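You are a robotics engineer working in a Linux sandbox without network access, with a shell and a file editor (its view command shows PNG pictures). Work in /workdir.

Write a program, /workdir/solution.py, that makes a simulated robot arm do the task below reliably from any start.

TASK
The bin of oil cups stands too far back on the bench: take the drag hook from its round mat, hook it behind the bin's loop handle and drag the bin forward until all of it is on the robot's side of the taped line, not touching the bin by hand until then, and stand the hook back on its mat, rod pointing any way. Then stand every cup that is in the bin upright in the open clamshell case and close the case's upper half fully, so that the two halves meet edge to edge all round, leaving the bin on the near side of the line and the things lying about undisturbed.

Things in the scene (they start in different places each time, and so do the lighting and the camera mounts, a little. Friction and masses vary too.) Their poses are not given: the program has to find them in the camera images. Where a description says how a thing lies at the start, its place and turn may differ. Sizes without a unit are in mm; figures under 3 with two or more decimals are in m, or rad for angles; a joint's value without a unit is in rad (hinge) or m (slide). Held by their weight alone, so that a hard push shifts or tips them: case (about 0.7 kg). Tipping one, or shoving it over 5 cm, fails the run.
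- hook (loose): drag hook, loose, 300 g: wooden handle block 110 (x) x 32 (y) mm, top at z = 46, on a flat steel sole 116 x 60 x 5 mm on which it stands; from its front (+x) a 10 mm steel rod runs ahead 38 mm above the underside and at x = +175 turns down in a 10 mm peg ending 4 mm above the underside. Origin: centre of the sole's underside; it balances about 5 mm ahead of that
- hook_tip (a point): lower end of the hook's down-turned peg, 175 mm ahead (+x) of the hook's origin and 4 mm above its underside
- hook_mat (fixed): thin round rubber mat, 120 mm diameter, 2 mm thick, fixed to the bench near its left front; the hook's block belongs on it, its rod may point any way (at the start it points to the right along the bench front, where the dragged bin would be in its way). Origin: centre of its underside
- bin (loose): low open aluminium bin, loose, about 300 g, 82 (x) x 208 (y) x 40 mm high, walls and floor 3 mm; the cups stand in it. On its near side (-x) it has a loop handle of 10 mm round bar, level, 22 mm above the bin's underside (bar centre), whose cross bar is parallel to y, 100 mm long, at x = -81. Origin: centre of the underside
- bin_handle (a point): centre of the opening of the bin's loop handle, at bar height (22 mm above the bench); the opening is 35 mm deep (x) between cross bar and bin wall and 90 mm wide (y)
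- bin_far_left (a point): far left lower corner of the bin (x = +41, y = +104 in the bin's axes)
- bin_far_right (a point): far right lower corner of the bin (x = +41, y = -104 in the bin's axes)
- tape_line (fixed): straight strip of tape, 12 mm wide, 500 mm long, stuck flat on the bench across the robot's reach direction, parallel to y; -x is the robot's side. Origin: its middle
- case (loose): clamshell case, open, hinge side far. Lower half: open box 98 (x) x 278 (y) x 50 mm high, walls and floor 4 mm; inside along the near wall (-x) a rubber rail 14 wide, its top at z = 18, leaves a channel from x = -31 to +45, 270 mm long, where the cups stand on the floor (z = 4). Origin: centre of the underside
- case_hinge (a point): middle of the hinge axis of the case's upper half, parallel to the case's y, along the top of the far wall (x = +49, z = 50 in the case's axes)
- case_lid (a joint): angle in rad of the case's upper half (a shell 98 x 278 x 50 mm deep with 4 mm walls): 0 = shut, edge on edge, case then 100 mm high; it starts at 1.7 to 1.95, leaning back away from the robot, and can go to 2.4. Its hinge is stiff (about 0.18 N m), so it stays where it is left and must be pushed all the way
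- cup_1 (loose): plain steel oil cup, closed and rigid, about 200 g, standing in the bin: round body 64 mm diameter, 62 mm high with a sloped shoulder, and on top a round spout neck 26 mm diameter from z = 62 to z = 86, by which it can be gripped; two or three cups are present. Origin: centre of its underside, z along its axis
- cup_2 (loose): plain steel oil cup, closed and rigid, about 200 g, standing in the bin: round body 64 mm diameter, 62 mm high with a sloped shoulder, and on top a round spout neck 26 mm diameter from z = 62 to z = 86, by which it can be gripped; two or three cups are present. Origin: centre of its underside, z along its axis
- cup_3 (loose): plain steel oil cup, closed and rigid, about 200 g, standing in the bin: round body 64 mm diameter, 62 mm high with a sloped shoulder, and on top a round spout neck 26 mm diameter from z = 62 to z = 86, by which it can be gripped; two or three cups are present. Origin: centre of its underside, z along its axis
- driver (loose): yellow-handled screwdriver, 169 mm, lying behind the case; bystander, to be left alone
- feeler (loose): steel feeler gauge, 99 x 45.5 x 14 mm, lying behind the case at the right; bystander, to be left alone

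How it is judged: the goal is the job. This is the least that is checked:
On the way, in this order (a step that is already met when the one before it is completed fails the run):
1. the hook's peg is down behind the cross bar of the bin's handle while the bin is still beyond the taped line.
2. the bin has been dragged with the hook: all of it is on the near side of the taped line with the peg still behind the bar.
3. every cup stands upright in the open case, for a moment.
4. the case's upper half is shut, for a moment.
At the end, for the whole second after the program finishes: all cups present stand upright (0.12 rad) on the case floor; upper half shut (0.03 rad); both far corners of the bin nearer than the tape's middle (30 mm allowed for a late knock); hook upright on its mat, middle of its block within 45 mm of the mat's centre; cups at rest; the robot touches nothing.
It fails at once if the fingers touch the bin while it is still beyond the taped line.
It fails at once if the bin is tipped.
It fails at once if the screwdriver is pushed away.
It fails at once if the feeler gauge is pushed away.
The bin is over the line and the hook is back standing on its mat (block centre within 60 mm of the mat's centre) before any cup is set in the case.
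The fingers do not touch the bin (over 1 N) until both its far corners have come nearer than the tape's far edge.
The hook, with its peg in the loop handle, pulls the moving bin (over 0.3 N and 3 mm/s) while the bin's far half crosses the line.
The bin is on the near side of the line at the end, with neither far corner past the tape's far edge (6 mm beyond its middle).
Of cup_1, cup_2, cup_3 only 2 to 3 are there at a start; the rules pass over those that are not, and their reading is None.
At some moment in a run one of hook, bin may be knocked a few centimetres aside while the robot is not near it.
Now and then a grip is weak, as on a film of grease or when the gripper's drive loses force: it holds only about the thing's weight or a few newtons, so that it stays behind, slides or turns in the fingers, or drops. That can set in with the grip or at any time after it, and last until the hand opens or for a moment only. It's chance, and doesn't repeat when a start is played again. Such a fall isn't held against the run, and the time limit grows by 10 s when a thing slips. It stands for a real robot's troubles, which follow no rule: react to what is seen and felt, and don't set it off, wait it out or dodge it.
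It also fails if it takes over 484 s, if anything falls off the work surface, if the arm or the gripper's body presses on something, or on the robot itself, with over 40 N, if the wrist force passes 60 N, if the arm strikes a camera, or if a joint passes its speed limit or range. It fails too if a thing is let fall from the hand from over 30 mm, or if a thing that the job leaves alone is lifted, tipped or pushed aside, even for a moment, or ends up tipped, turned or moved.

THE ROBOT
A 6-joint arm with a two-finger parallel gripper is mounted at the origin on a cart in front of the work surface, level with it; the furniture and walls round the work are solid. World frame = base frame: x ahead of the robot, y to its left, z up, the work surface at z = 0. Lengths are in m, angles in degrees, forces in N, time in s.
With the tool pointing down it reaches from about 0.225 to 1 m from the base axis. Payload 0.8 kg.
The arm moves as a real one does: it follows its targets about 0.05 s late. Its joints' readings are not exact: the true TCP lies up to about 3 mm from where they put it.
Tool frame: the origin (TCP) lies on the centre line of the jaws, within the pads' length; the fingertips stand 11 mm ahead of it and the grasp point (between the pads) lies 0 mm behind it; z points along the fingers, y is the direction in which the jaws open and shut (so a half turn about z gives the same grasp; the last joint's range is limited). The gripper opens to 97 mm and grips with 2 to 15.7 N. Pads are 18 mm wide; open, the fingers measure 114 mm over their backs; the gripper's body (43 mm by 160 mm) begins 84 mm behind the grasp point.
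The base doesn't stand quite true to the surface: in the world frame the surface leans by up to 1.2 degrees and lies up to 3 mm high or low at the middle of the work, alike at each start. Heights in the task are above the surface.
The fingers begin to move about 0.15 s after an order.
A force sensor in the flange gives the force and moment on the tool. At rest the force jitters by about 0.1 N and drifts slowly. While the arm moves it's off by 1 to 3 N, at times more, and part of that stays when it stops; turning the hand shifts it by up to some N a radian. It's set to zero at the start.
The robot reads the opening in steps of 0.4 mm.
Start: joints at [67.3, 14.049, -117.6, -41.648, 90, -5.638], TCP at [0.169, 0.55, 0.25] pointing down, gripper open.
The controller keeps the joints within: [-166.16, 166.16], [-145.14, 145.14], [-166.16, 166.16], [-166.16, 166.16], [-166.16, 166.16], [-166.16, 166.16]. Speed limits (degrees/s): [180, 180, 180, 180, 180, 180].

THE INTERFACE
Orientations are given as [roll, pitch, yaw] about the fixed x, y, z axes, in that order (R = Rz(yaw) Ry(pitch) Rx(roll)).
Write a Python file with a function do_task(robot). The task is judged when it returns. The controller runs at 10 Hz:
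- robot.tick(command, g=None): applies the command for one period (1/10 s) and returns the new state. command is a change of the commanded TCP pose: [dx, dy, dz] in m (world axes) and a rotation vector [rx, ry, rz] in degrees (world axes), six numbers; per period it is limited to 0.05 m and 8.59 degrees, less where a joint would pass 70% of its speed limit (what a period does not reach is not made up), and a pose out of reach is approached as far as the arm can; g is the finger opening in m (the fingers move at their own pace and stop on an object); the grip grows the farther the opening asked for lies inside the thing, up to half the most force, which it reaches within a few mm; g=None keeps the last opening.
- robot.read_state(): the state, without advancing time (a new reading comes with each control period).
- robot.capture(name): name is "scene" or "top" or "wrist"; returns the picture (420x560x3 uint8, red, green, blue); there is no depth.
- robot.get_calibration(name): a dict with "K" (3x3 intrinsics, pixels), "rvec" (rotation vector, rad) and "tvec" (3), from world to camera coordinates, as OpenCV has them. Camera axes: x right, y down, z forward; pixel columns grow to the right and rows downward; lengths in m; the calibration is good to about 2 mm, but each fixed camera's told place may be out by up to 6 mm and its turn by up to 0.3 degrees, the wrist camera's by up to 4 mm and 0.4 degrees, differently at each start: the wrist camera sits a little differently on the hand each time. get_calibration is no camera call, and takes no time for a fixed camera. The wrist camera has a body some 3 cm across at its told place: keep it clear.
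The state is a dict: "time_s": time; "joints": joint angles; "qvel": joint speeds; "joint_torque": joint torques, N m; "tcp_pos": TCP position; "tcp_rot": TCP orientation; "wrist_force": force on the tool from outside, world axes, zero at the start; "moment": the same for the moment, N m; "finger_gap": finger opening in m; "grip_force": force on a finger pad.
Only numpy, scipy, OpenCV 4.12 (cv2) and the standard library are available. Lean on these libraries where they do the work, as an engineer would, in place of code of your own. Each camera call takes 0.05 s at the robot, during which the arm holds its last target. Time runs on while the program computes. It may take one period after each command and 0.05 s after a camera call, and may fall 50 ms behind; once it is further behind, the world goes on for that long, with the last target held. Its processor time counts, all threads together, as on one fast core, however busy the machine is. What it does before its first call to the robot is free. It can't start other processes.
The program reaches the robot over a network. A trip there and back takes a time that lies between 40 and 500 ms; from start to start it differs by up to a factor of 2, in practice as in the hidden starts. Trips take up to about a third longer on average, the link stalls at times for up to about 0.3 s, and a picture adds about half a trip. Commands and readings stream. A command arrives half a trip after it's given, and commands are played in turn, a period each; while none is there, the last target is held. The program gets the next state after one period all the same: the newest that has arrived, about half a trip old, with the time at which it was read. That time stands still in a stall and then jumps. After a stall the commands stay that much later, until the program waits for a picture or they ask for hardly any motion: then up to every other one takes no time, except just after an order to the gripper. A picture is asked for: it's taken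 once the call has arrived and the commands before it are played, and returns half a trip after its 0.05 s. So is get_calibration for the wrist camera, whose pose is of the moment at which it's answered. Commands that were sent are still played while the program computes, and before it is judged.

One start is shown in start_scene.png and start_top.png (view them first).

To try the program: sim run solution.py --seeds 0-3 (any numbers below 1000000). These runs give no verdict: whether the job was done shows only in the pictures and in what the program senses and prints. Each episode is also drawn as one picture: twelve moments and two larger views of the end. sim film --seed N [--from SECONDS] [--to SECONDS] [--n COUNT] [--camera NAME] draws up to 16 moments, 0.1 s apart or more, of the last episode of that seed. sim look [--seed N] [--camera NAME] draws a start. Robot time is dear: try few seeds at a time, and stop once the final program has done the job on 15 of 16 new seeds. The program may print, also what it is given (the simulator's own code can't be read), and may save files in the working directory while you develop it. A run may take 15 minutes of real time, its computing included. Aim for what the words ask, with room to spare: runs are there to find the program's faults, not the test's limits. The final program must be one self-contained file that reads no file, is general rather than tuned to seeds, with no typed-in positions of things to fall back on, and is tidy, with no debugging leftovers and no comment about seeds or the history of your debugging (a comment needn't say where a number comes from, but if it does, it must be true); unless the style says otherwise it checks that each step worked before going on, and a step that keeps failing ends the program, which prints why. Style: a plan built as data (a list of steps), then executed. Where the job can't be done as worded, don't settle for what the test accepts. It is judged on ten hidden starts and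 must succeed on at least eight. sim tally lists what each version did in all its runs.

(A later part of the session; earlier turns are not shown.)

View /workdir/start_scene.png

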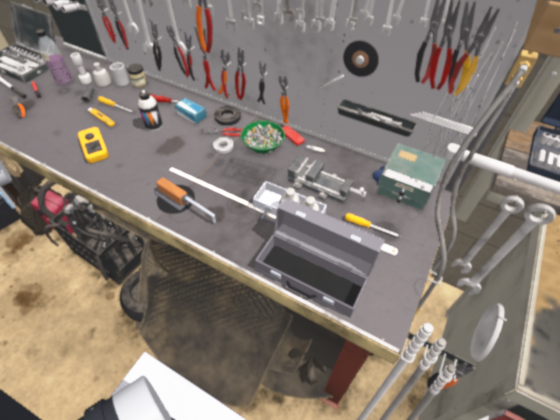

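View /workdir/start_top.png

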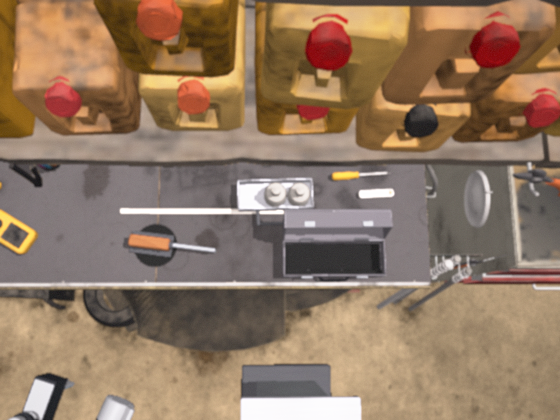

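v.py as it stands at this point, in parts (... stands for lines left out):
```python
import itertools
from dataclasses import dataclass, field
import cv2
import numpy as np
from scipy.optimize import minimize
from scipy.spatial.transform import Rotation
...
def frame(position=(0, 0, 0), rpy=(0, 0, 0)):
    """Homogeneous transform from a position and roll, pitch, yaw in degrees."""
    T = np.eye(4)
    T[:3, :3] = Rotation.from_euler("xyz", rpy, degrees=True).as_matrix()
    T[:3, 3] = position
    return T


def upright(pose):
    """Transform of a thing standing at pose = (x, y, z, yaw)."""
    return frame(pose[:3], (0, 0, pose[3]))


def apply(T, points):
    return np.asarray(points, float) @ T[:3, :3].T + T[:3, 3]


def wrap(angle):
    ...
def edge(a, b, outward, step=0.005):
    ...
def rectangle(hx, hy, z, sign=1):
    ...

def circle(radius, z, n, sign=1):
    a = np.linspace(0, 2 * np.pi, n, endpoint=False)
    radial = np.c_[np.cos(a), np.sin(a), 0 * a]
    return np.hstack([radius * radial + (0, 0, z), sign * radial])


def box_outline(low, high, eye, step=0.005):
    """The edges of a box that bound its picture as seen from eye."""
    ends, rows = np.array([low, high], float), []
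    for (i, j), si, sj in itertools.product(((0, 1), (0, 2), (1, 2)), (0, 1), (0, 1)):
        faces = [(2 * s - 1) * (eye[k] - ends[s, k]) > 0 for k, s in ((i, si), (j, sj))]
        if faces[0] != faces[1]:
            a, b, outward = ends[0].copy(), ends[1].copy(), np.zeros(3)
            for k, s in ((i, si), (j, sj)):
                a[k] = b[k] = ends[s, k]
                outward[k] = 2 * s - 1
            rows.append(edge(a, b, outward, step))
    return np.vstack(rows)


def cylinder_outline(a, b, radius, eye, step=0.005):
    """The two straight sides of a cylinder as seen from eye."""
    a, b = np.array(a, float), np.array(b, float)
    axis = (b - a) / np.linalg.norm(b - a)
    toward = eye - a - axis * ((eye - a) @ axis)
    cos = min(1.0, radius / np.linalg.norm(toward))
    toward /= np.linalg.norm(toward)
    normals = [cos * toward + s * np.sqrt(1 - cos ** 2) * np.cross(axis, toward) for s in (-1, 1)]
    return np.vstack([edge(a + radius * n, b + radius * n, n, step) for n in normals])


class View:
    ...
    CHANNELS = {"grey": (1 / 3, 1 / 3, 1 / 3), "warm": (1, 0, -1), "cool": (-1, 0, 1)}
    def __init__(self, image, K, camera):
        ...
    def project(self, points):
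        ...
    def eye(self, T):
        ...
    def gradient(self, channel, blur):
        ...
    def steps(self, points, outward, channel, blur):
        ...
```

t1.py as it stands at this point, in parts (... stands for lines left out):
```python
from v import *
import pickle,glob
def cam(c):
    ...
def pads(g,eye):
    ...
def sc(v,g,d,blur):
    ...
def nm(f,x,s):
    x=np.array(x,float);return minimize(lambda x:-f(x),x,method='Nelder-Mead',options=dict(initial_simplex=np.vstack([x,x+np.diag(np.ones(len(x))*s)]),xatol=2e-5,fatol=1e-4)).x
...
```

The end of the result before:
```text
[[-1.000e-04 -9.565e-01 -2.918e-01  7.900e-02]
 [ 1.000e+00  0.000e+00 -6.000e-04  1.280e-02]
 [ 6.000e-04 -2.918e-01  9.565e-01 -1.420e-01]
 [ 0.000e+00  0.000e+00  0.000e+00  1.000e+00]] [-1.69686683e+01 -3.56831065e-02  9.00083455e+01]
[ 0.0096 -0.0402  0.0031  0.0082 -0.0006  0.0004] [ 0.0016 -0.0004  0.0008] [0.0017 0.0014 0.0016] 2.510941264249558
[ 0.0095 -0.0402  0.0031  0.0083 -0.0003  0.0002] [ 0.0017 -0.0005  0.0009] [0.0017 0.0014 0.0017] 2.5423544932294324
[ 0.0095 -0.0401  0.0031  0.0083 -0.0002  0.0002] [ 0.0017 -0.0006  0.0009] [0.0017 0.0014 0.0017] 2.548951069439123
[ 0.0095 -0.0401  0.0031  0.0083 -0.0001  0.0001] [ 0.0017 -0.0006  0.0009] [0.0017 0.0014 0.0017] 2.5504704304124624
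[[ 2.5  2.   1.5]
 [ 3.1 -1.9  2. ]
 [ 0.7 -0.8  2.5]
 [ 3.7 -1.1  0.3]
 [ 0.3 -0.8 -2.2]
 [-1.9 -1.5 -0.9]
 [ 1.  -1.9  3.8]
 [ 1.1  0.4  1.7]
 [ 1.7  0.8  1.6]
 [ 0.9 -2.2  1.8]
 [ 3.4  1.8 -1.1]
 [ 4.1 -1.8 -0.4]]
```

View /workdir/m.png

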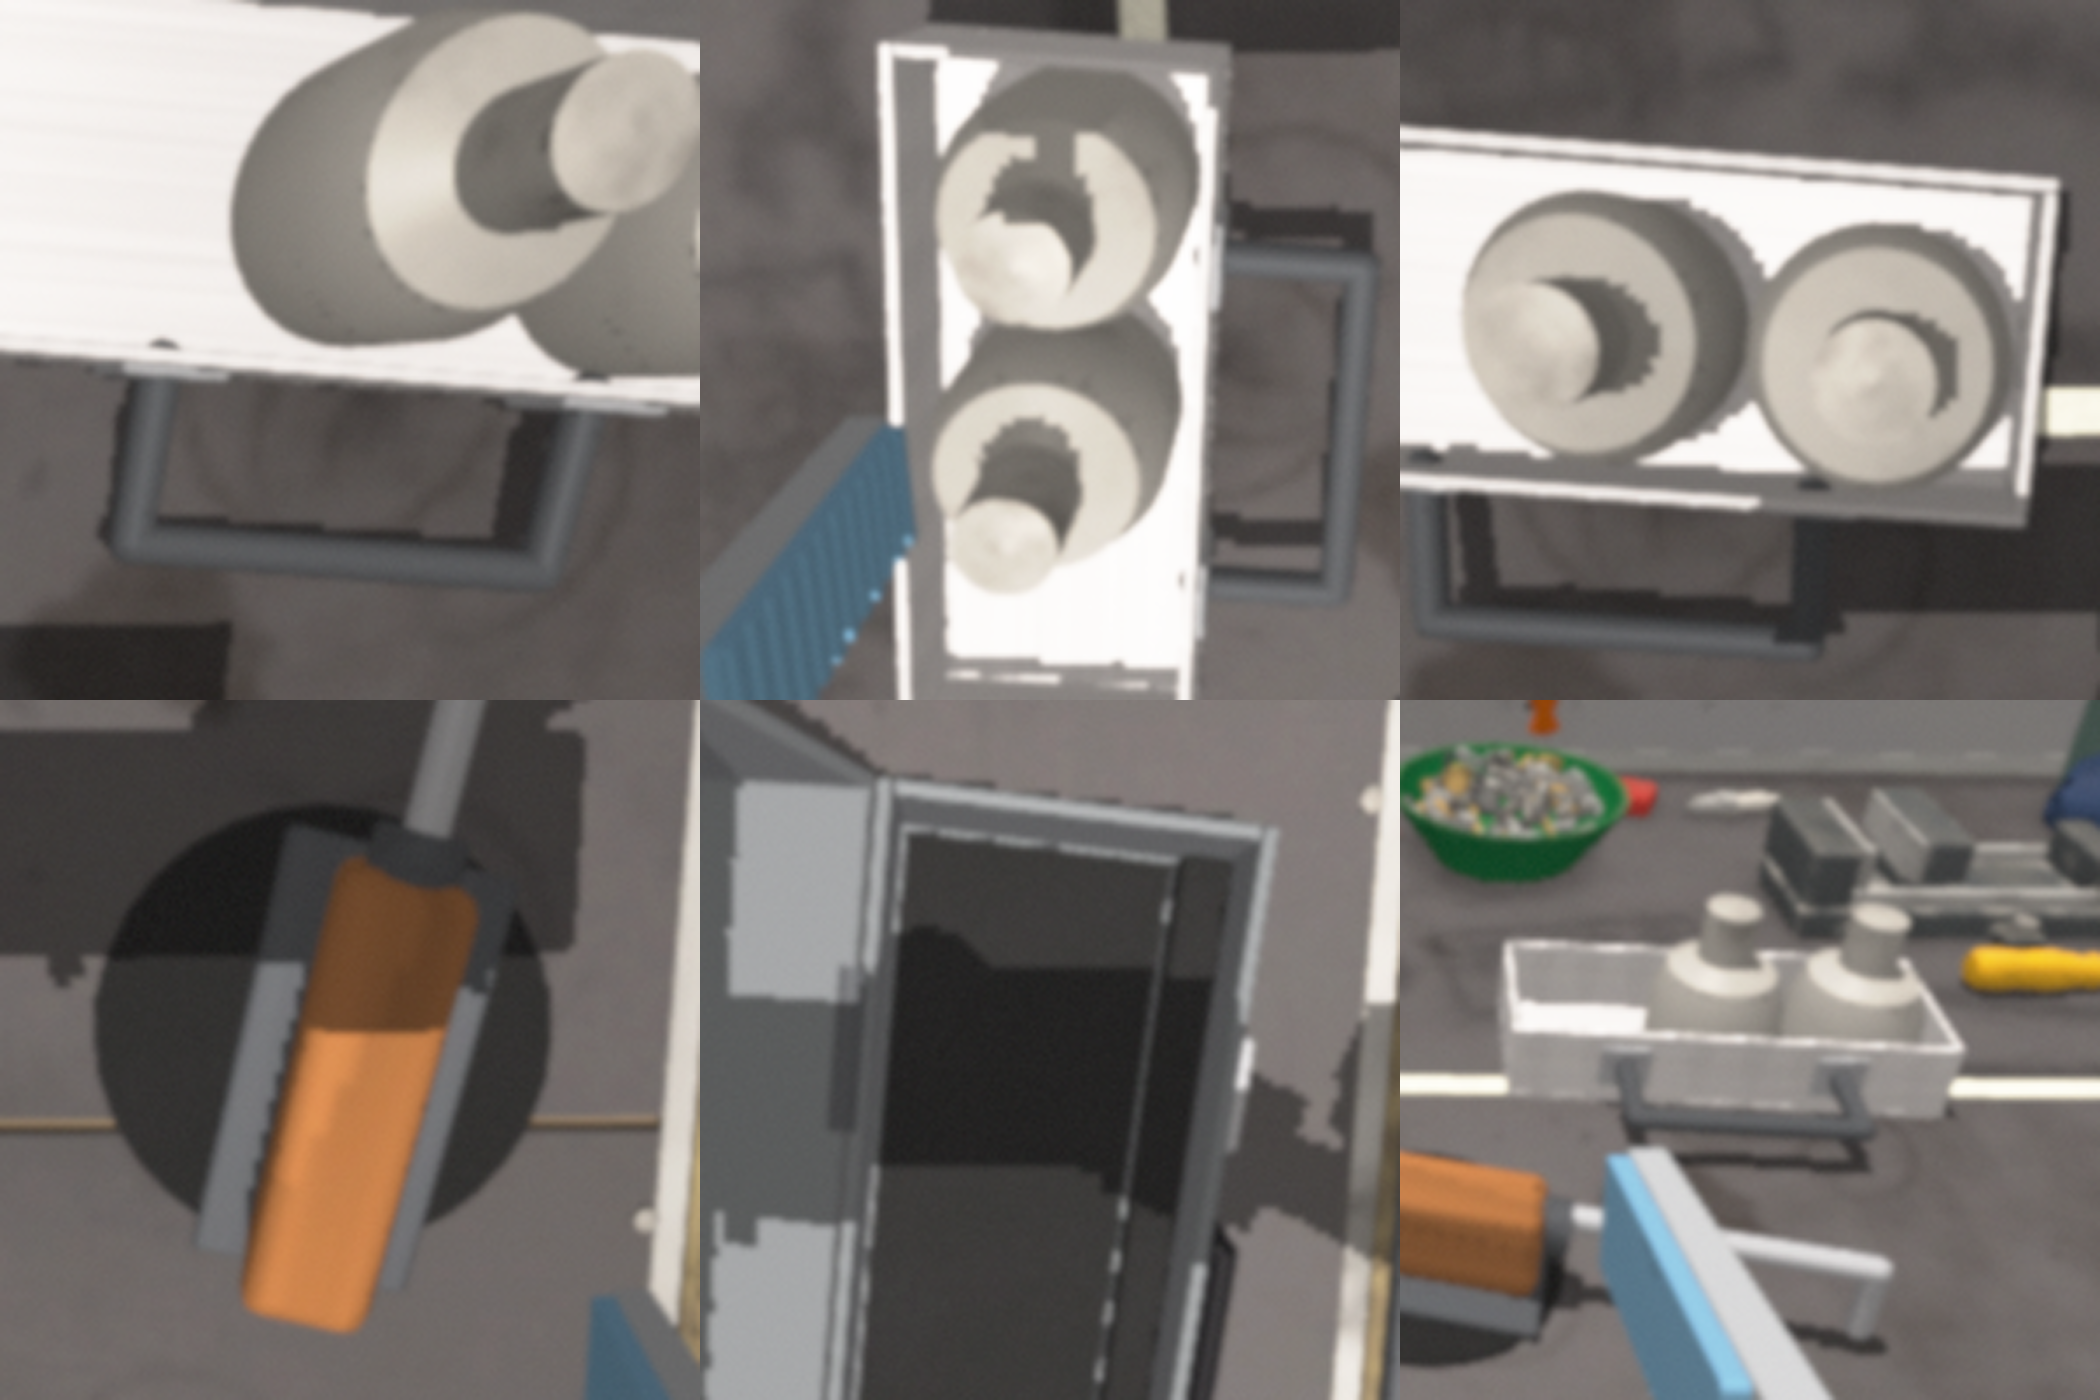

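```bash
cd /workdir; python3 - <<'E'
s=open('v.py').read()
s=s.replace('''def upright(pose):
    """Transform of a thing standing at pose = (x, y, z, yaw)."""
    return frame(pose[:3], (0, 0, pose[3]))
''','''def placed(pose):
    """Transform of a pose (x, y, z, roll, pitch, yaw)."""
    return frame(pose[:3], pose[3:])
''')
s+='''

# ---------------------------------------------------------------- models
# A model maps the eye's place in the thing's frame to a list of (edges, channel).

def pad_model(gap):
    def model(eye):
        pads = [box_outline((-0.0083, y, -0.040), (0.0083, y + 0.003, 0.0095), eye, 0.002)
                for y in (gap / 2, -gap / 2 - 0.003)]
        return [(np.vstack(pads), "cool")]
    return model


def tape_model(eye):
    return [(rectangle(0.006, 0.25, 0.0), "grey")]


def mat_model(eye):
    return [(circle(0.060, 0.002, 60, -1), "grey")]


def hook_model(eye):
    return [(box_outline((-0.055, -0.016, 0.005), (0.055, 0.016, 0.0445), eye, 0.003), "warm"),
            (cylinder_outline((0.068, 0, 0.038), (0.175, 0, 0.038), 0.005, eye), "grey")]


def bin_model(eye):
    return [(rectangle(0.041, 0.104, 0.040), "grey")]


def case_model(eye):
    floor = rectangle(0.045, 0.135, 0.004, -1)
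    floor[floor[:, 0] < -0.031, 2] = 0.018
    at_rim = floor[:, :3] + (eye - floor[:, :3]) * (0.05 - floor[:, 2:3]) / (eye[2] - floor[:, 2:3])
    floor = floor[(np.abs(at_rim[:, :2]) < (0.045, 0.135)).all(axis=1)]
    outside = rectangle(0.049, 0.139, 0.050)
    return [(np.vstack([rectangle(0.045, 0.135, 0.050, -1), outside[outside[:, 3] <= 0], floor]), "grey")]


def lid_model(eye):
    front = [edge((-0.098, -0.139, z), (-0.098, 0.139, z), (0, 0, s)) for z, s in ((0, -1), (0.05, 1))]
    ends = [edge((-0.098, s * 0.139, 0), (-0.098, s * 0.139, 0.05), (0, s, 0), 0.002) for s in (-1, 1)]
    return [(np.vstack(front + ends), "grey")]

SH=[.028,.054]
def cup_model(eye):
    return [(np.vstack([circle(0.013, 0.086, 36), circle(SH[0], SH[1], 48)]), "grey")]


def scores(model, views, poses, grain):
    """Edge agreement of a model at each pose; grain is the detail looked at, in m."""
    poses = np.atleast_2d(poses)
    middle = placed(poses.mean(axis=0))
    turns = Rotation.from_euler("xyz", poses[:, 3:], degrees=True).as_matrix().transpose(0, 2, 1)
    total, count = np.zeros(len(poses)), 0
    for view in views:
        eye = view.eye(middle)
        blur = max(1.0, round(0.8 * grain * view.K[0, 0] / np.linalg.norm(eye)))
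        for edges, channel in model(eye):
            edges = edges[::max(1, int(grain / 0.002))]
            count += len(edges)
            for k in range(0, len(poses), 4000):
                part = slice(k, k + 4000)
                points = edges[:, :3] @ turns[part] + poses[part, None, :3]
                steps = view.steps(points, edges[:, 3:] @ turns[part], channel, blur)
                total[part] += np.arcsinh(steps / 10).sum(axis=1)
    return total / count


def fit(model, views, guess, span, grain, finest=0.0005):
    """Best pose within guess +- span, by ever finer grids; returns (pose, score)."""
    best, span = np.array(guess, float), np.array(span, float)
    low, high = best - span, best + span
    radius = max(np.linalg.norm(e[:, :3], axis=1).max() for e, _ in model(views[0].eye(placed(best))))
    unit = np.repeat([1.0, np.degrees(1 / radius)], 3)
    reach = np.ceil(span / (grain * unit))
    while True:
        for _ in range(4):
            axes = [np.unique(np.clip(b + np.arange(-n, n + 1) * grain * u, lo, hi))
                    for b, n, u, lo, hi in zip(best, reach, unit, low, high)]
            poses = np.stack(np.meshgrid(*axes), axis=-1).reshape(-1, 6)
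            values = scores(model, views, poses, grain)
            moved = np.abs((poses[values.argmax()] - best) / unit).max()
            best, reach = poses[values.argmax()], 2 * (span > 0)
            if moved < 1.5 * grain:
                break
        if grain <= finest:
            return best, values.max()
        grain /= 2
'''
open('v.py','w').write(s)
E
cat > dv.py <<'E'
import pickle,glob,time,numpy as np,cv2
np.set_printoptions(precision=4,suppress=True,linewidth=160)
def cam(c):
    T=np.eye(4);T[:3,:3]=cv2.Rodrigues(np.array(c['rvec'],float))[0];T[:3,3]=c['tvec'];return np.linalg.inv(T)
def draw(v,items,k=2):
    from v import placed,apply
    im=cv2.resize(v.image[...,::-1],None,fx=k,fy=k,interpolation=cv2.INTER_CUBIC)
    for m,p in items:
        T=placed(p) if np.ndim(p)==1 else p
        for e,_ in m(v.eye(T)):
            for q in v.project(apply(T,e[:,:3])):
                if abs(q).max()<2000: cv2.circle(im,tuple((q*k+(k-1)/2).round().astype(int)),1,(0,0,255),-1)
    return im
def tile(ims,n,f='m.png'):
    ims=ims+[ims[0]*0]*(-len(ims)%n); cv2.imwrite(f,np.vstack([np.hstack(ims[i:i+n]) for i in range(0,len(ims),n)]))
E
cat > t2.py <<'E'
from v import *
from dv import *
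ims=[]
for f in sorted(glob.glob('d/p0*')):
    o=pickle.load(open(f,'rb')); V=[View(o[n][0],o[n][1]['K'],cam(o[n][1])) for n in ('top','scene')]
    it=[];t=time.process_time()
    for m,yaw,sp,sx in ((tape_model,0,0,.2),(mat_model,0,0,.2),(hook_model,0,180,.2),(bin_model,0,15,.2),(case_model,0,20,.2)):
        p,s=fit(m,V,(.62,.1,0,0,0,yaw),(sx,.45,0,0,0,sp),.008,.001); it.append((m,p))
        q=[fit(m,[v],p,(.015,.015,0,0,0,min(sp,5)),.002,.001) for v in V]
        print(m.__name__[:4],p[[0,1,5]],'%.2f'%s,'|',*[((a-p)[:2]*1e3).round(0).tolist()+[round(float(b),2)] for a,b in q],'%.1f'%(time.process_time()-t))
    ims.append(draw(V[0],it)[300:600,200:920])
tile(ims,3)
E
OMP_NUM_THREADS=1 python3 t2.py
```

View /workdir/m.png

```text
tape [0.451 0.381 0.   ] 2.40 | [-4.0, 3.0, 2.91] [4.0, -1.0, 2.83] 0.2
mat_ [0.561 0.396 0.   ] 1.31 | [-4.0, 3.0, 1.63] [3.0, -4.0, 1.64] 0.2
hook [  0.569    0.398  -95.6738] 2.19 | [-4.0, 1.0, 3.02] [5.0, -5.0, 2.73] 9.4
bin_ [0.669  0.141  1.9387] 1.67 | [-1.0, 7.0, 2.26] [4.0, -1.0, 1.97] 10.0
case [ 0.598  -0.149   5.9083] 1.38 | [-2.0, 9.0, 1.97] [2.0, 0.0, 1.76] 12.8
tape [0.452 0.183 0.   ] 2.60 | [2.0, -6.0, 2.79] [-2.0, -1.0, 2.62] 0.1
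mat_ [0.549 0.371 0.   ] 1.69 | [2.0, 0.0, 1.79] [-3.0, 1.0, 1.73] 0.1
hook [   0.545     0.383  -104.4259] 2.75 | [1.0, -1.0, 3.0] [-1.0, 2.0, 2.65] 9.3
bin_ [ 0.684   0.214  -6.7854] 1.90 | [4.0, 0.0, 2.62] [-2.0, -1.0, 1.81] 10.0
case [ 0.558  -0.174  -6.6469] 1.26 | [2.0, 1.0, 1.74] [-5.0, -1.0, 1.74] 12.9
tape [0.451 0.103 0.   ] 2.79 | [-1.0, -4.0, 2.84] [0.0, -15.0, 2.76] 0.1
mat_ [0.54  0.386 0.   ] 1.89 | [0.0, -1.0, 1.98] [0.0, 4.0, 1.96] 0.2
hook [   0.545    0.395 -102.483] 2.69 | [-1.0, -2.0, 2.9] [1.0, 4.0, 2.54] 8.8
bin_ [ 0.685   0.155  -4.8467] 2.17 | [1.0, -2.0, 2.59] [-1.0, 2.0, 2.16] 9.4
case [ 0.574  -0.188   1.1078] 1.54 | [0.0, -5.0, 1.94] [-1.0, 1.0, 1.92] 12.1
tape [0.453 0.368 0.   ] 2.49 | [3.0, 15.0, 2.91] [-3.0, -15.0, 2.73] 0.1
mat_ [0.559 0.381 0.   ] 1.35 | [4.0, -5.0, 1.56] [-4.0, 2.0, 1.6] 0.1
hook [  0.564    0.384  -85.9432] 2.63 | [3.0, -2.0, 3.08] [-4.0, 3.0, 2.69] 8.9
bin_ [ 0.69    0.145  -0.9693] 2.14 | [13.0, -2.0, 2.56] [2.0, 1.0, 2.11] 9.5
case [ 0.535  -0.124  -5.9083] 1.36 | [10.0, -2.0, 1.92] [-1.0, 1.0, 1.9] 12.0
tape [0.446 0.113 0.   ] 2.80 | [-2.0, 3.0, 2.9] [1.0, -2.0, 2.81] 0.1
mat_ [0.542 0.34  0.   ] 1.90 | [0.0, -1.0, 2.01] [0.0, 1.0, 1.81] 0.1
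hook [  0.553    0.35   -98.5934] 2.83 | [-1.0, -1.0, 3.12] [1.0, 1.0, 2.64] 9.6
bin_ [0.696  0.175  1.9387] 2.24 | [0.0, 0.0, 2.58] [1.0, 0.0, 1.94] 10.2
case [ 0.59   -0.103  -5.9083] 1.57 | [-2.0, 1.0, 1.77] [1.0, 0.0, 1.61] 12.8
tape [0.451 0.374 0.   ] 2.85 | [-1.0, 0.0, 2.93] [1.0, 5.0, 2.82] 0.1
mat_ [0.556 0.346 0.   ] 1.88 | [-2.0, 0.0, 2.13] [1.0, 1.0, 1.69] 0.2
hook [  0.565    0.357  -84.3234] 2.69 | [-1.0, 0.0, 3.0] [2.0, 2.0, 2.56] 9.4
bin_ [0.698  0.11   0.4847] 2.36 | [-1.0, -2.0, 2.69] [1.0, 1.0, 2.21] 10.0
case [ 0.568  -0.149  -2.9542] 1.84 | [-2.0, 0.0, 2.03] [1.0, 0.0, 1.87] 12.8
tape [0.453 0.083 0.   ] 2.79 | [-2.0, -2.0, 2.9] [2.0, 2.0, 2.81] 0.1
mat_ [0.543 0.345 0.   ] 1.68 | [-1.0, -2.0, 1.78] [3.0, 5.0, 1.88] 0.1
hook [   0.555    0.353 -104.748] 2.77 | [-2.0, -2.0, 3.0] [3.0, 6.0, 2.79] 9.2
bin_ [0.688 0.226 1.454] 1.79 | [0.0, -1.0, 2.08] [2.0, 4.0, 1.98] 9.9
case [ 0.609  -0.189  -1.8464] 1.57 | [0.0, -2.0, 1.77] [1.0, 2.0, 1.89] 12.7
tape [0.451 0.406 0.   ] 2.77 | [2.0, -4.0, 2.9] [-1.0, 1.0, 2.78] 0.1
mat_ [0.577 0.318 0.   ] 1.52 | [3.0, 0.0, 1.51] [-4.0, 0.0, 1.73] 0.2
hook [  0.579    0.323  -92.4272] 2.63 | [1.0, -1.0, 2.91] [-2.0, 0.0, 2.5] 9.2
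bin_ [ 0.714   0.214  -2.4234] 1.87 | [1.0, 1.0, 2.75] [-7.0, -1.0, 2.02] 10.0
case [ 0.578  -0.104  -4.4313] 1.08 | [9.0, 0.0, 1.66] [0.0, 0.0, 1.59] 13.0
tape [0.453 0.1   0.   ] 2.46 | [-4.0, -6.0, 2.9] [4.0, -4.0, 2.82] 0.1
mat_ [0.576 0.324 0.   ] 1.73 | [-2.0, 0.0, 2.01] [5.0, 1.0, 1.75] 0.2
hook [   0.574    0.334 -100.861] 2.49 | [-4.0, -1.0, 3.11] [5.0, 2.0, 2.62] 9.4
bin_ [0.669 0.121 0.   ] 1.51 | [10.0, 0.0, 2.3] [-3.0, -1.0, 1.99] 10.0
case [ 0.514  -0.185   3.6927] 1.70 | [-5.0, 0.0, 1.95] [1.0, 0.0, 1.97] 12.7
tape [ 0.453 -0.107  0.   ] 2.02 | [4.0, -1.0, 2.89] [-5.0, 1.0, 2.76] 0.1
mat_ [0.572 0.395 0.   ] 1.72 | [3.0, -1.0, 2.1] [-4.0, 5.0, 1.91] 0.2
hook [  0.58     0.409  -90.1597] 2.54 | [2.0, -2.0, 3.0] [-4.0, 4.0, 2.7] 10.0
bin_ [ 0.715   0.1    -2.4234] 1.61 | [0.0, -3.0, 2.7] [-9.0, -15.0, 1.56] 10.6
case [ 0.542  -0.177   3.6927] 1.19 | [1.0, -1.0, 2.12] [-10.0, 0.0, 2.1] 13.7
tape [0.452 0.087 0.   ] 2.62 | [-2.0, 3.0, 2.81] [2.0, -1.0, 2.65] 0.1
mat_ [0.576 0.376 0.   ] 1.71 | [-1.0, 0.0, 1.87] [4.0, 3.0, 1.72] 0.1
hook [   0.584     0.384  -113.1865] 2.70 | [-2.0, 0.0, 2.98] [5.0, 5.0, 2.7] 8.8
bin_ [ 0.713  0.132 -2.908] 2.15 | [-2.0, 0.0, 2.69] [2.0, 0.0, 1.84] 9.4
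case [ 0.539  -0.213  -5.1698] 1.75 | [-1.0, 2.0, 1.84] [0.0, -1.0, 1.86] 12.5
tape [0.444 0.375 0.   ] 2.79 | [-2.0, 0.0, 2.96] [1.0, -2.0, 2.75] 0.1
mat_ [0.556 0.423 0.   ] 1.48 | [-1.0, 0.0, 1.62] [2.0, 1.0, 1.36] 0.1
hook [  0.555    0.418  -81.7286] 2.71 | [-2.0, 0.0, 2.91] [2.0, 0.0, 2.63] 10.1
bin_ [0.7    0.131  4.3621] 2.20 | [1.0, 1.0, 2.41] [0.0, -1.0, 2.08] 10.8
case [ 0.561  -0.205  -6.6469] 1.53 | [0.0, 1.0, 1.67] [0.0, -1.0, 1.52] 13.4
```

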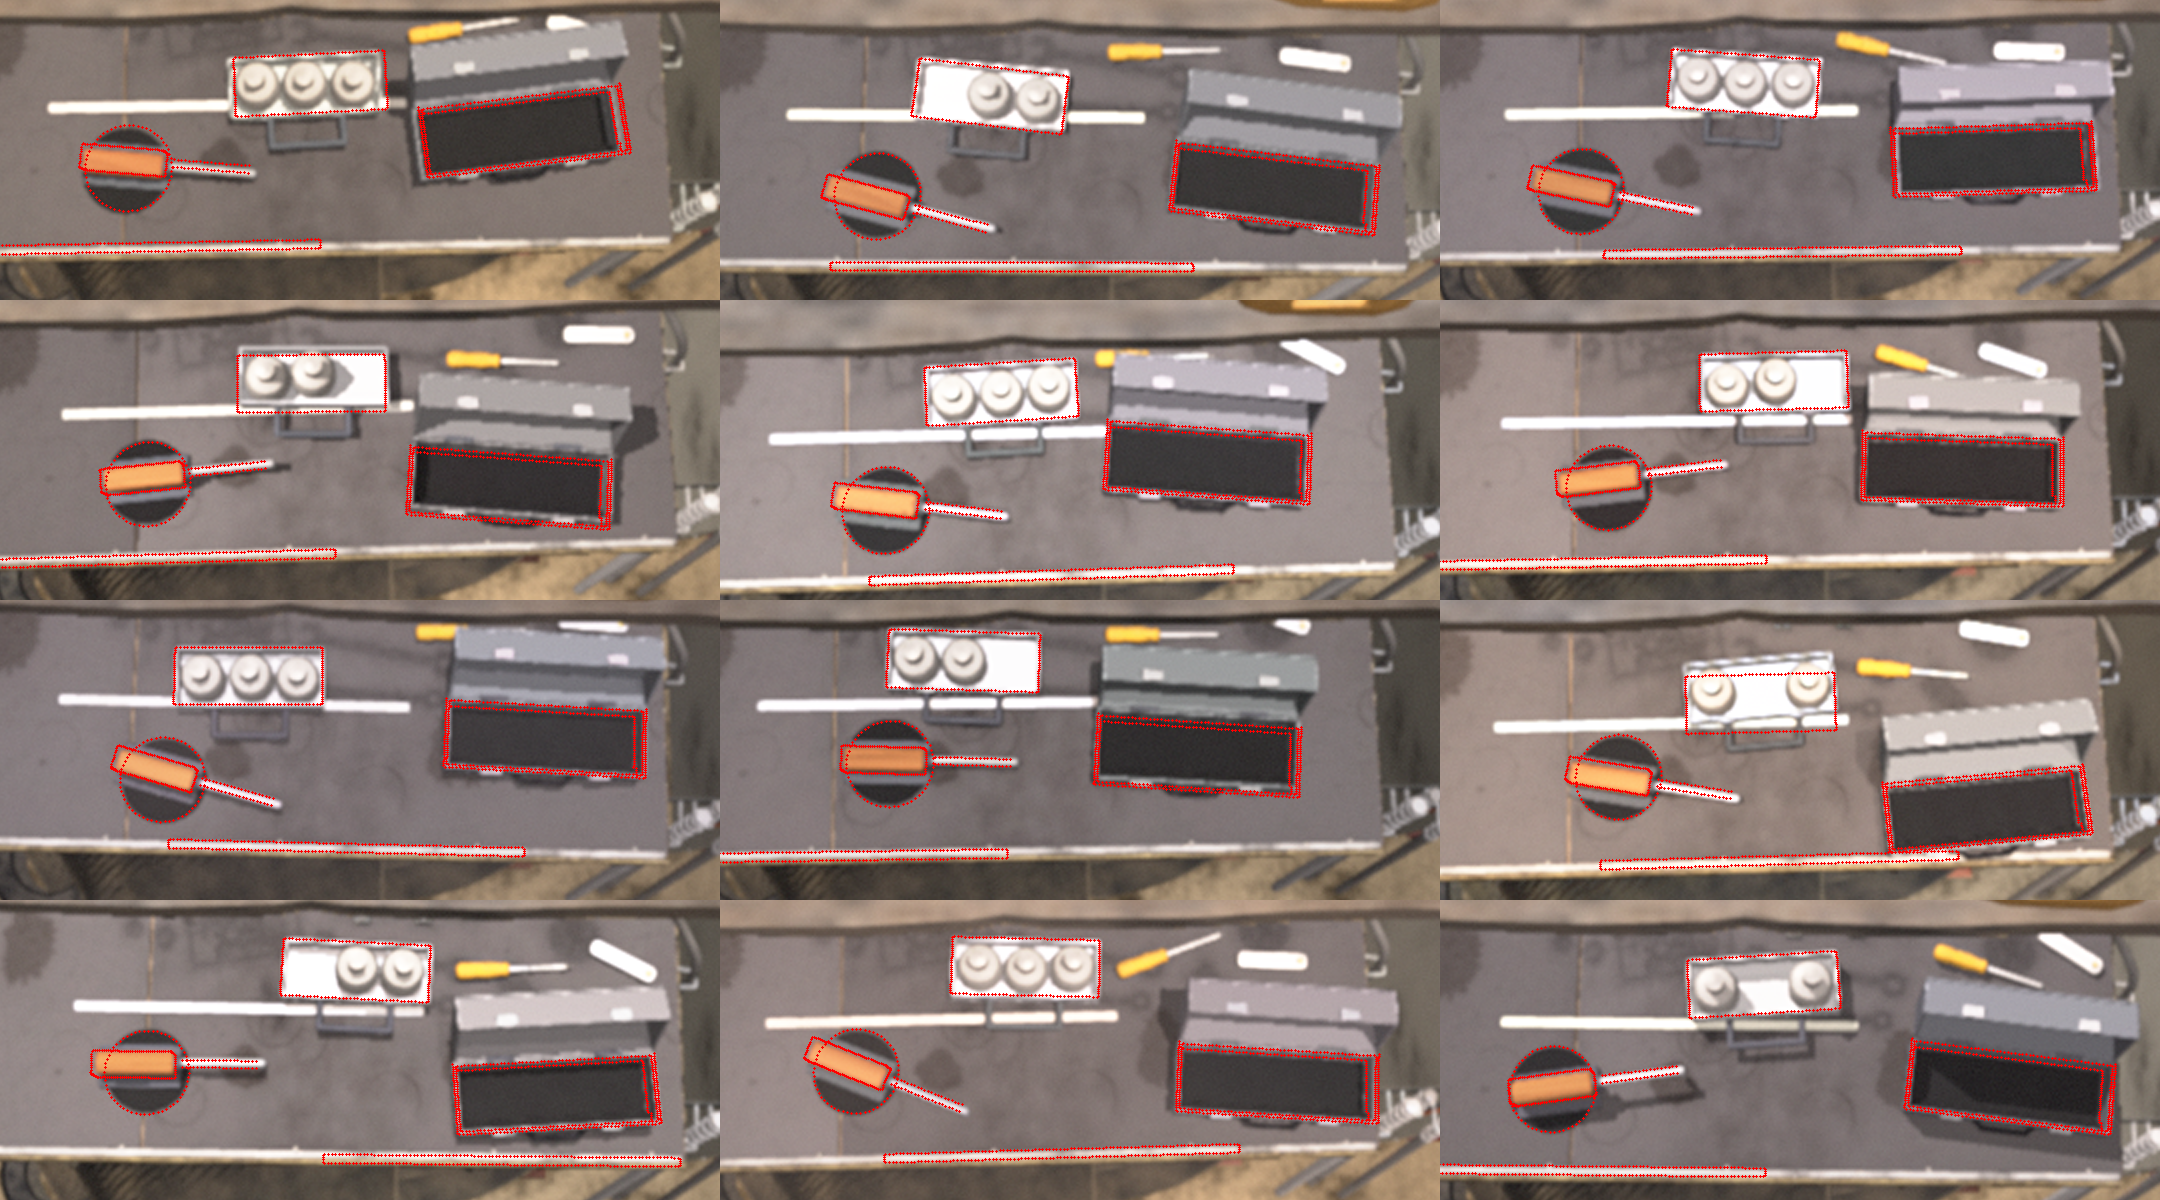

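```bash
cd /workdir; cat > t3.py <<'E'
from v import *
import v as vv
from dv import *
sh,log=pickle.load(open(sorted(glob.glob('d/p1*'))[0],'rb'))
tool=lambda s:frame(s['tcp_pos'],s['tcp_rot'])
o=pickle.load(open(sorted(glob.glob('d/p0*'))[1],'rb'))
m=np.linalg.inv(tool(o['s']))@cam(o['wrist'][1]);K=o['wrist'][1]['K']
for im in [o['wrist'][0]]+[sh[i][1] for i in (4,6,8,12,14)]:
    print(fit(pad_model(.0964),[View(im,K,m)],[0]*6,[.007]*3+[0]*3,.001,.0002))
p,s=fit(pad_model(.0964),[View(o['wrist'][0],K,m)],[0]*6,[.007]*3+[0]*3,.001,.0002)
m2=np.linalg.inv(placed(p))@m
W={i:View(sh[i][1],K,tool(sh[i][3])@m2) for i in (4,6,7,8,11,12,13,14)}
print([np.abs(tool(sh[i][3])@m-cam(sh[i][2])).max().round(4) for i in W])
ims={i:[] for i in W}
def go(mod,g,ids,sp=(.015,.015,.012,0,0,4),gr=.002):
    for i in [[i] for i in ids]+[ids]:
        t=time.process_time();p,s=fit(mod,[W[j] for j in i],g,sp,gr,.00025);print(mod.__name__,i,p[[0,1,2,5]],'%.2f %.2fs'%(s,time.process_time()-t))
        if len(i)==1: ims[i[0]].append((mod,p))
    return p
go(hook_model,(.545,.383,0,0,0,-104),[4,6])
go(mat_model,(.549,.371,0,0,0,0),[4,6],(.015,.015,.012,0,0,0))
go(tape_model,(.66,.25,0,0,0,0),[4,6,7,8],(.015,.03,0,0,0,0))
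b=go(bin_model,(.684,.214,0,0,0,-6.8),[7,8,11])
c=go(case_model,(.558,-.174,0,0,0,-6.6),[12,13,14])
for y in (0,-.066):
    q=apply(placed(b),(0,y,0.003));q=go(cup_model,(*q,0,0,0),[7,8,11],(.012,.012,0,0,0,0))
    for z in (.05,.052,.054,.056,.058,.06):
        r=[]
        for rr in (.025,.026,.027,.028,.029,.03,.032):
            vv.SH[:]=rr,z; r.append(fit(cup_model,[W[j] for j in (7,8,11)],q,(.003,.003,0,0,0,0),.001)[1])
        print(z,np.array(r))
    vv.SH[:]=.028,.054
H=placed(c)@frame((.049,0,.05))
for i in (12,13,14):
    v=View(W[i].image,K,np.linalg.inv(H)@W[i].camera)
    ps=np.zeros((200,6));ps[:,4]=np.linspace(90,130,200);s=scores(lid_model,[v],ps,.001);print(np.radians(ps[s.argmax(),4]),s.max());ims[i].append((lid_model,H@placed(ps[s.argmax()])))
tile([draw(W[i],ims[i],1.3) for i in W],3)
E
OMP_NUM_THREADS=1 python3 t3.py
```

View /workdir/m.png

```text
(array([-0.003 ,  0.002 , -0.0021,  0.    ,  0.    ,  0.    ]), np.float64(2.523105610742267))
(array([-0.003 ,  0.002 , -0.0021,  0.    ,  0.    ,  0.    ]), np.float64(2.0589388823900263))
(array([-0.003 ,  0.002 , -0.0021,  0.    ,  0.    ,  0.    ]), np.float64(2.0946576539360127))
(array([-0.003 ,  0.002 , -0.0021,  0.    ,  0.    ,  0.    ]), np.float64(1.975992628788643))
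(array([-0.003 ,  0.002 , -0.0021,  0.    ,  0.    ,  0.    ]), np.float64(2.2853882830832126))
(array([-0.003 ,  0.002 , -0.0021,  0.    ,  0.    ,  0.    ]), np.float64(2.1788309577854346))
[np.float64(0.0), np.float64(0.0), np.float64(0.0), np.float64(0.0), np.float64(0.0), np.float64(0.0006), np.float64(0.0), np.float64(0.0)]
hook_model [4] [   0.5353    0.3822   -0.01   -103.5955] 2.38 1.64s
hook_model [6] [   0.5418    0.386    -0.01   -103.6759] 2.52 1.38s
hook_model [4, 6] [   0.5425    0.3845    0.0053 -103.6764] 1.85 2.96s
mat_model [4] [0.5468 0.3745 0.0003 0.    ] 1.40 0.04s
mat_model [6] [0.549 0.374 0.001 0.   ] 1.54 0.04s
mat_model [4, 6] [0.5483 0.374  0.0025 0.    ] 1.36 0.07s
tape_model [4] [0.659  0.2565 0.     0.    ] 1.12 0.02s
tape_model [6] [0.663  0.2568 0.     0.    ] 1.13 0.02s
tape_model [7] [0.6608 0.2515 0.     0.    ] 1.20 0.02s
tape_model [8] [0.6595 0.2528 0.     0.    ] 1.19 0.03s
tape_model [4, 6, 7, 8] [0.6603 0.2557 0.     0.    ] 0.95 0.07s
bin_model [7] [ 0.6848  0.2152  0.0037 -4.2555] 2.56 1.03s
bin_model [8] [ 0.685   0.2172  0.0023 -4.1343] 3.07 0.93s
bin_model [11] [ 0.683   0.2167  0.0013 -4.3766] 2.31 0.98s
bin_model [7, 8, 11] [ 0.6845  0.217   0.0018 -4.2555] 2.38 3.13s
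case_model [12] [ 0.5598 -0.1737 -0.0053 -6.5077] 1.94 4.29s
case_model [13] [ 0.5603 -0.1712 -0.0053 -6.323 ] 1.97 3.68s
case_model [14] [ 0.562  -0.1722 -0.0045 -6.4154] 2.00 4.14s
case_model [12, 13, 14] [ 0.5613 -0.1725 -0.004  -6.323 ] 1.71 11.65s
cup_model [7] [0.6847 0.2182 0.0047 0.    ] 1.20 0.01s
cup_model [8] [0.684  0.2203 0.0047 0.    ] 0.72 0.01s
cup_model [11] [0.684  0.2162 0.0047 0.    ] 1.09 0.01s
cup_model [7, 8, 11] [0.6843 0.2188 0.0047 0.    ] 0.86 0.01s
0.05 [1.2585 1.2017 0.9489 0.7881 0.6982 0.5641 0.4287]
0.052 [1.1722 1.1198 0.9513 0.8232 0.6836 0.5669 0.4948]
0.054 [1.0613 1.0497 0.959  0.8557 0.6722 0.5641 0.5493]
0.056 [0.9546 0.9989 0.9728 0.8519 0.6826 0.6139 0.5703]
0.058 [0.8575 0.9365 0.9506 0.8356 0.6855 0.6358 0.582 ]
0.06 [0.7749 0.8866 0.8933 0.804  0.6887 0.6639 0.571 ]
cup_model [7] [0.6791 0.1499 0.0047 0.    ] 1.35 0.01s
cup_model [8] [0.6701 0.1539 0.0047 0.    ] 0.91 0.01s
cup_model [11] [0.6774 0.1517 0.0047 0.    ] 1.20 0.01s
cup_model [7, 8, 11] [0.6774 0.1517 0.0047 0.    ] 0.93 0.01s
0.05 [1.5567 1.6933 1.5329 1.0761 0.7541 0.6268 0.3422]
0.052 [1.5841 1.6839 1.4715 0.9983 0.7344 0.5967 0.3451]
0.054 [1.5845 1.6379 1.3522 0.9309 0.7048 0.5513 0.352 ]
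0.056 [1.5561 1.5366 1.2222 0.8942 0.6496 0.5713 0.3379]
0.058 [1.4901 1.3859 1.1099 0.8756 0.6903 0.5889 0.3865]
0.06 [1.4014 1.2419 1.0388 0.8795 0.7399 0.6017 0.4519]
1.8935506809325415 0.6620352325628598
1.9005670799355339 1.6030841461288652
1.9005670799355339 1.2004581825454148
```

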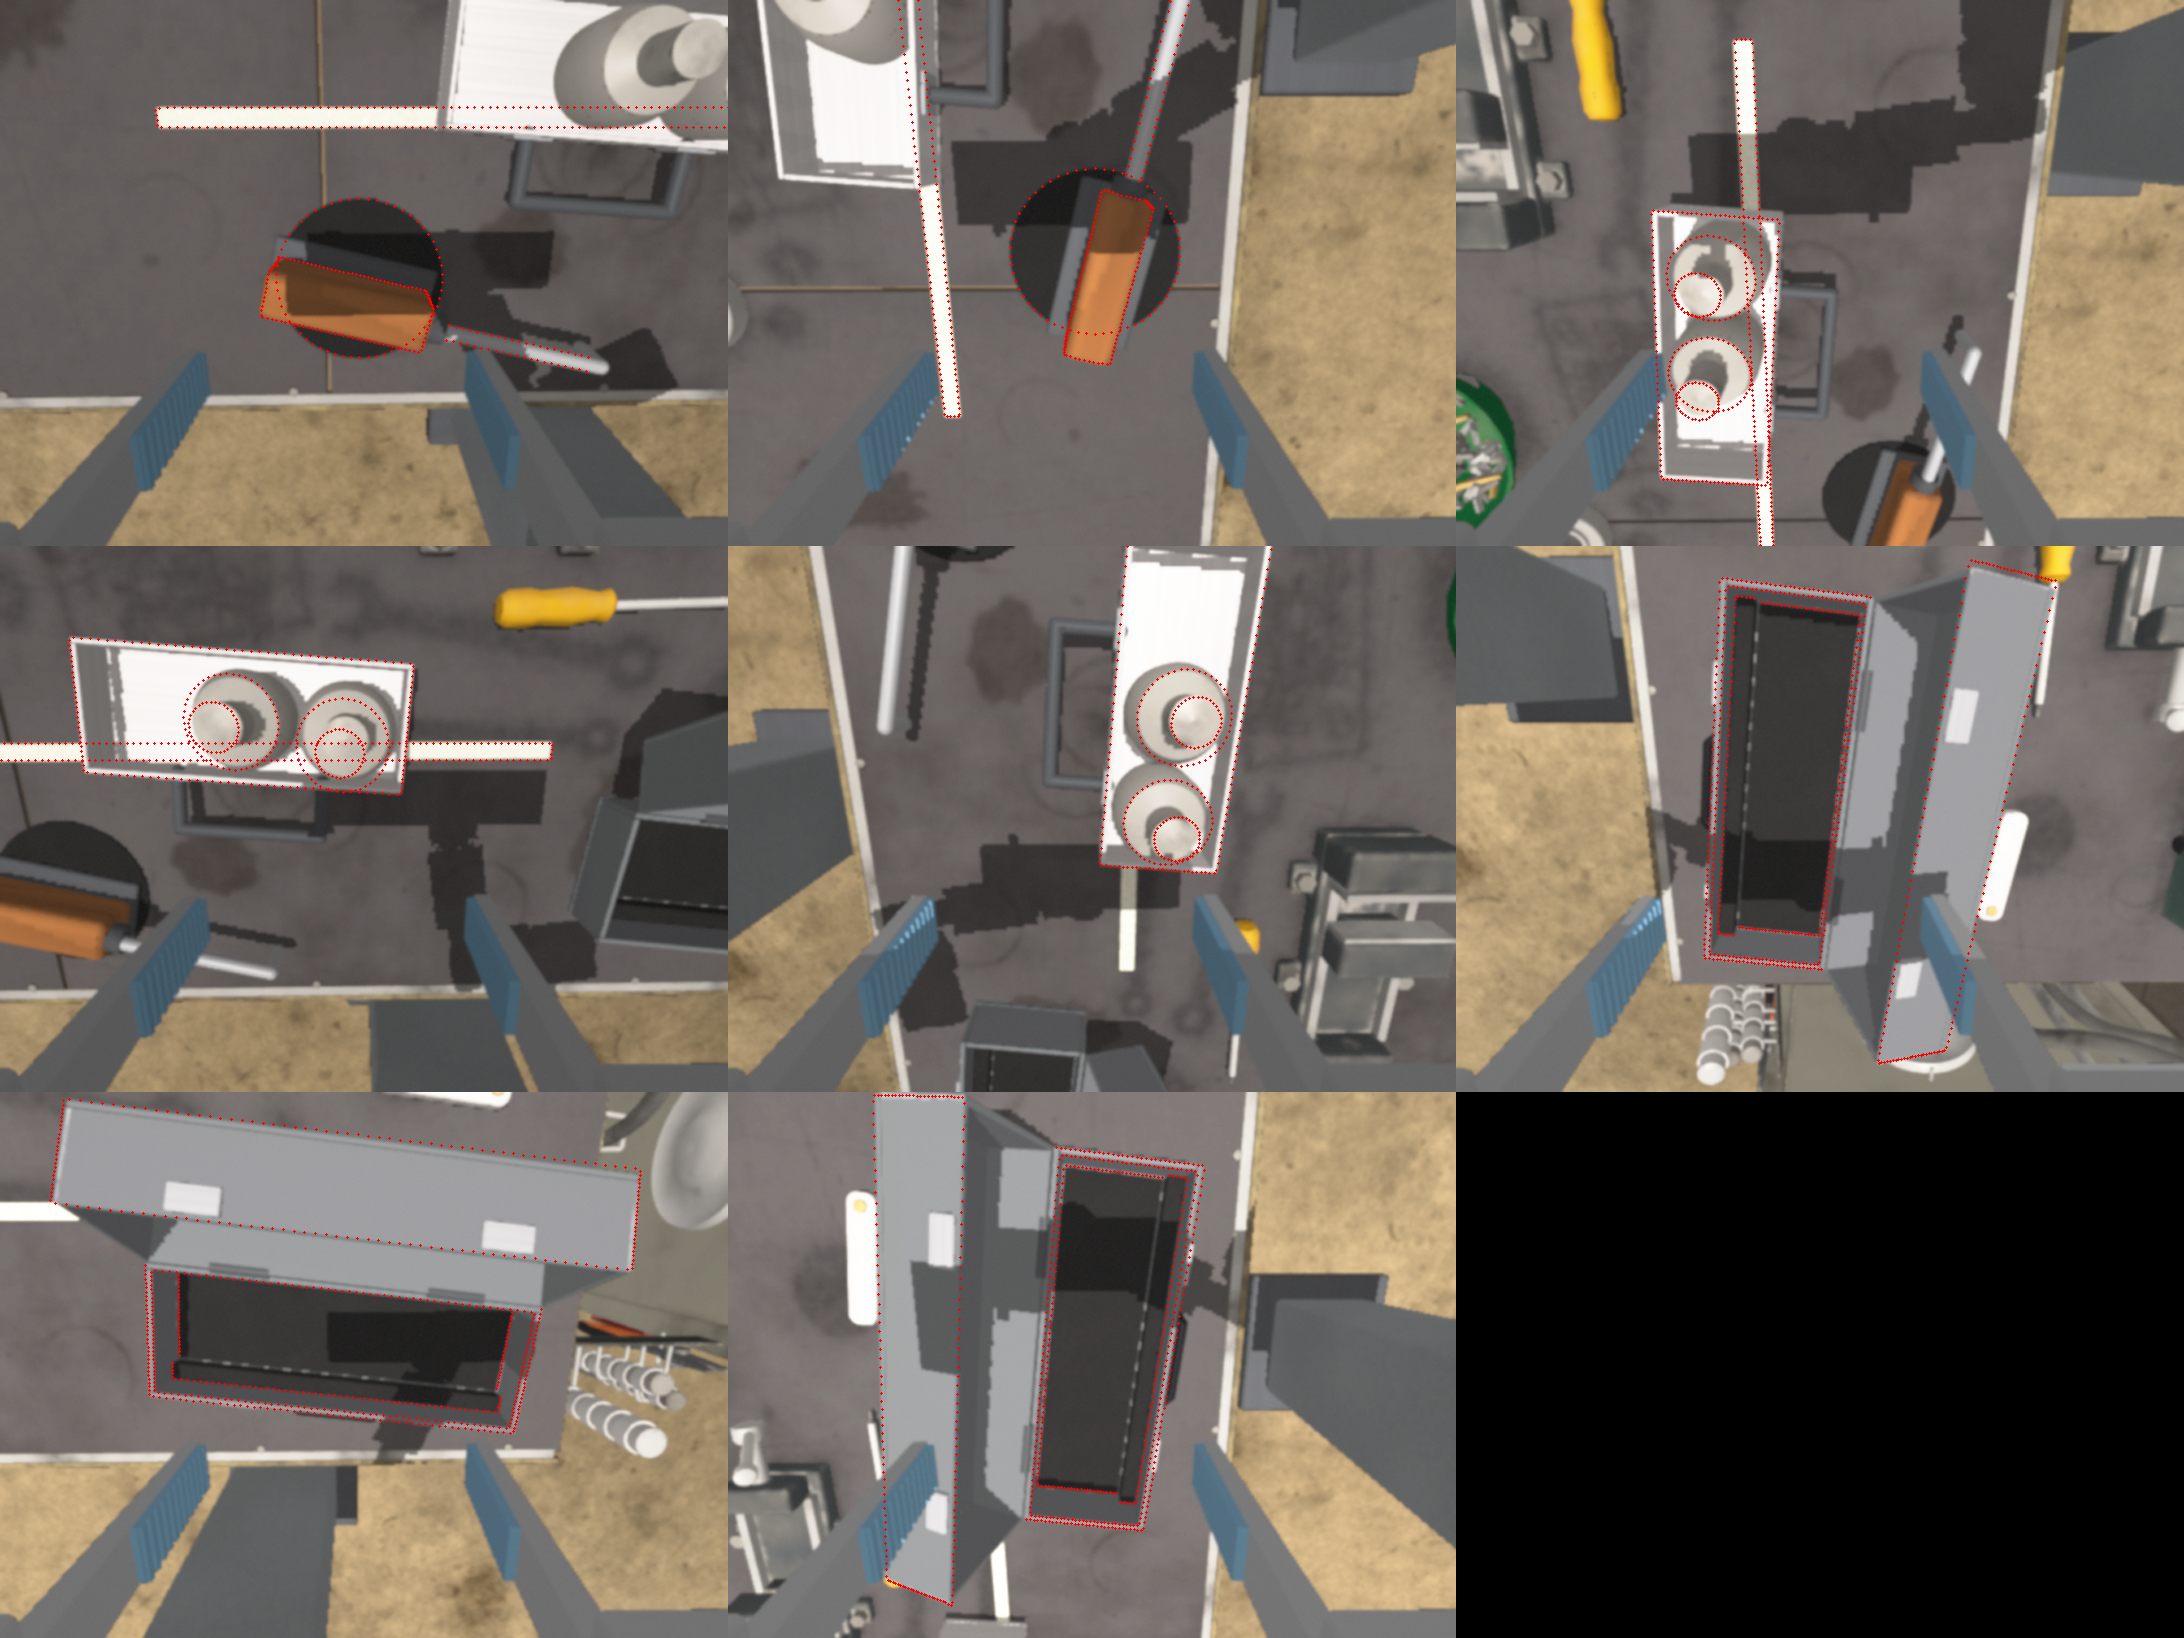

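```bash
cd /workdir; python3 - <<'E'
s=open('v.py').read()
a=s.index('def box_outline');b=s.index('def cylinder_outline')
s=s[:a]+'''def box_outline(low, high, eye, step, rounding=0.0):
    """The edges that bound the picture of a box with rounded edges, as seen from eye."""
    ends, rows = np.array([np.add(low, rounding), np.subtract(high, rounding)]), []
    for (i, j), si, sj in itertools.product(((0, 1), (0, 2), (1, 2)), (0, 1), (0, 1)):
        faces = [(2 * s - 1) * (eye[k] - ends[s, k]) > 0 for k, s in ((i, si), (j, sj))]
        if faces[0] != faces[1]:
            a, b = ends.copy()
            a[i], a[j] = b[i], b[j] = ends[si, i], ends[sj, j]
            outward = np.cross(b - a, eye - a)
            outward *= np.sign(outward @ (a - ends.mean(axis=0))) / np.linalg.norm(outward)
            rows.append(edge(a + rounding * outward, b + rounding * outward, outward, step))
    return np.vstack(rows)


'''+s[b:]
open('v.py','w').write(s)
E
cat > t4.py <<'E'
exec(open('t3.py').read().split("ims={i")[0])
for r in (.002,.004,.006,.008):
  for hx in (.053,.055):
    def hm(eye): return [(box_outline((-hx,-.016,.005),(hx,.016,.046),eye,.003,r),"warm"),(cylinder_outline((0.068, 0, 0.038), (0.175, 0, 0.038), 0.005, eye), "grey")]
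    print(r,hx,*[(p[[0,1,2,5]],round(s,2)) for p,s in (fit(hm,[W[i]],(.542,.385,0,0,0,-103.6),(.006,.006,.008,0,0,1),.002) for i in (4,6))])
def f(g):
    vv.SH[:]=g[:2]
    return sum(scores(cup_model,[W[j] for j in (7,8,11)],(x,y,z,0,0,0),.0005)[0] for x,y,z in ((g[2],g[3],g[6]),(g[4],g[5],g[6])))
x=np.array([.026,.052,.6843,.2188,.6774,.1517,.0047])
print(minimize(lambda g:-f(g),x,method='Nelder-Mead',options=dict(initial_simplex=np.vstack([x,x+np.eye(7)*.001]))).x)
E
OMP_NUM_THREADS=1 python3 t4.py
```

```text
(array([-0.003 ,  0.002 , -0.0021,  0.    ,  0.    ,  0.    ]), np.float64(2.5395062095527123))
(array([-0.003 ,  0.002 , -0.0021,  0.    ,  0.    ,  0.    ]), np.float64(2.0758513438358097))
(array([-0.003 ,  0.002 , -0.0021,  0.    ,  0.    ,  0.    ]), np.float64(2.1097252982572026))
(array([-0.003 ,  0.002 , -0.0021,  0.    ,  0.    ,  0.    ]), np.float64(1.9906701669389824))
(array([-0.003 ,  0.002 , -0.0021,  0.    ,  0.    ,  0.    ]), np.float64(2.301719186980399))
(array([-0.003 ,  0.002 , -0.0021,  0.    ,  0.    ,  0.    ]), np.float64(2.1936986687103306))
[np.float64(0.0), np.float64(0.0), np.float64(0.0), np.float64(0.0), np.float64(0.0), np.float64(0.0006), np.float64(0.0), np.float64(0.0)]
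0.002 0.053 (array([   0.539 ,    0.382 ,   -0.0005, -103.6   ]), np.float64(2.32)) (array([   0.542,    0.383,   -0.001, -103.762]), np.float64(2.48))
0.002 0.055 (array([   0.537 ,    0.382 ,   -0.006 , -103.7618]), np.float64(2.43)) (array([   0.542,    0.385,   -0.007, -103.762]), np.float64(2.53))
0.004 0.053 (array([   0.541 ,    0.3815,    0.005 , -103.6   ]), np.float64(2.4)) (array([   0.542 ,    0.382 ,    0.0025, -103.6   ]), np.float64(2.45))
0.004 0.055 (array([   0.538,    0.382,   -0.003, -103.6  ]), np.float64(2.48)) (array([   0.542 ,    0.3845,   -0.005 , -103.762 ]), np.float64(2.51))
0.006 0.053 (array([   0.542 ,    0.3815,    0.008 , -103.6   ]), np.float64(2.45)) (array([   0.542 ,    0.382 ,    0.0035, -103.6   ]), np.float64(2.41))
0.006 0.055 (array([   0.5395,    0.3815,    0.0015, -103.6   ]), np.float64(2.49)) (array([   0.542 ,    0.3835,   -0.0005, -103.6   ]), np.float64(2.48))
0.008 0.053 (array([   0.542 ,    0.3815,    0.008 , -103.6   ]), np.float64(2.42)) (array([   0.542 ,    0.3805,    0.0075, -103.6   ]), np.float64(2.38))
0.008 0.055 (array([   0.541 ,    0.3815,    0.006 , -103.4382]), np.float64(2.47)) (array([   0.542 ,    0.3835,    0.0005, -103.6   ]), np.float64(2.44))
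[0.0256 0.0479 0.684  0.2176 0.6772 0.1512 0.0056]
```

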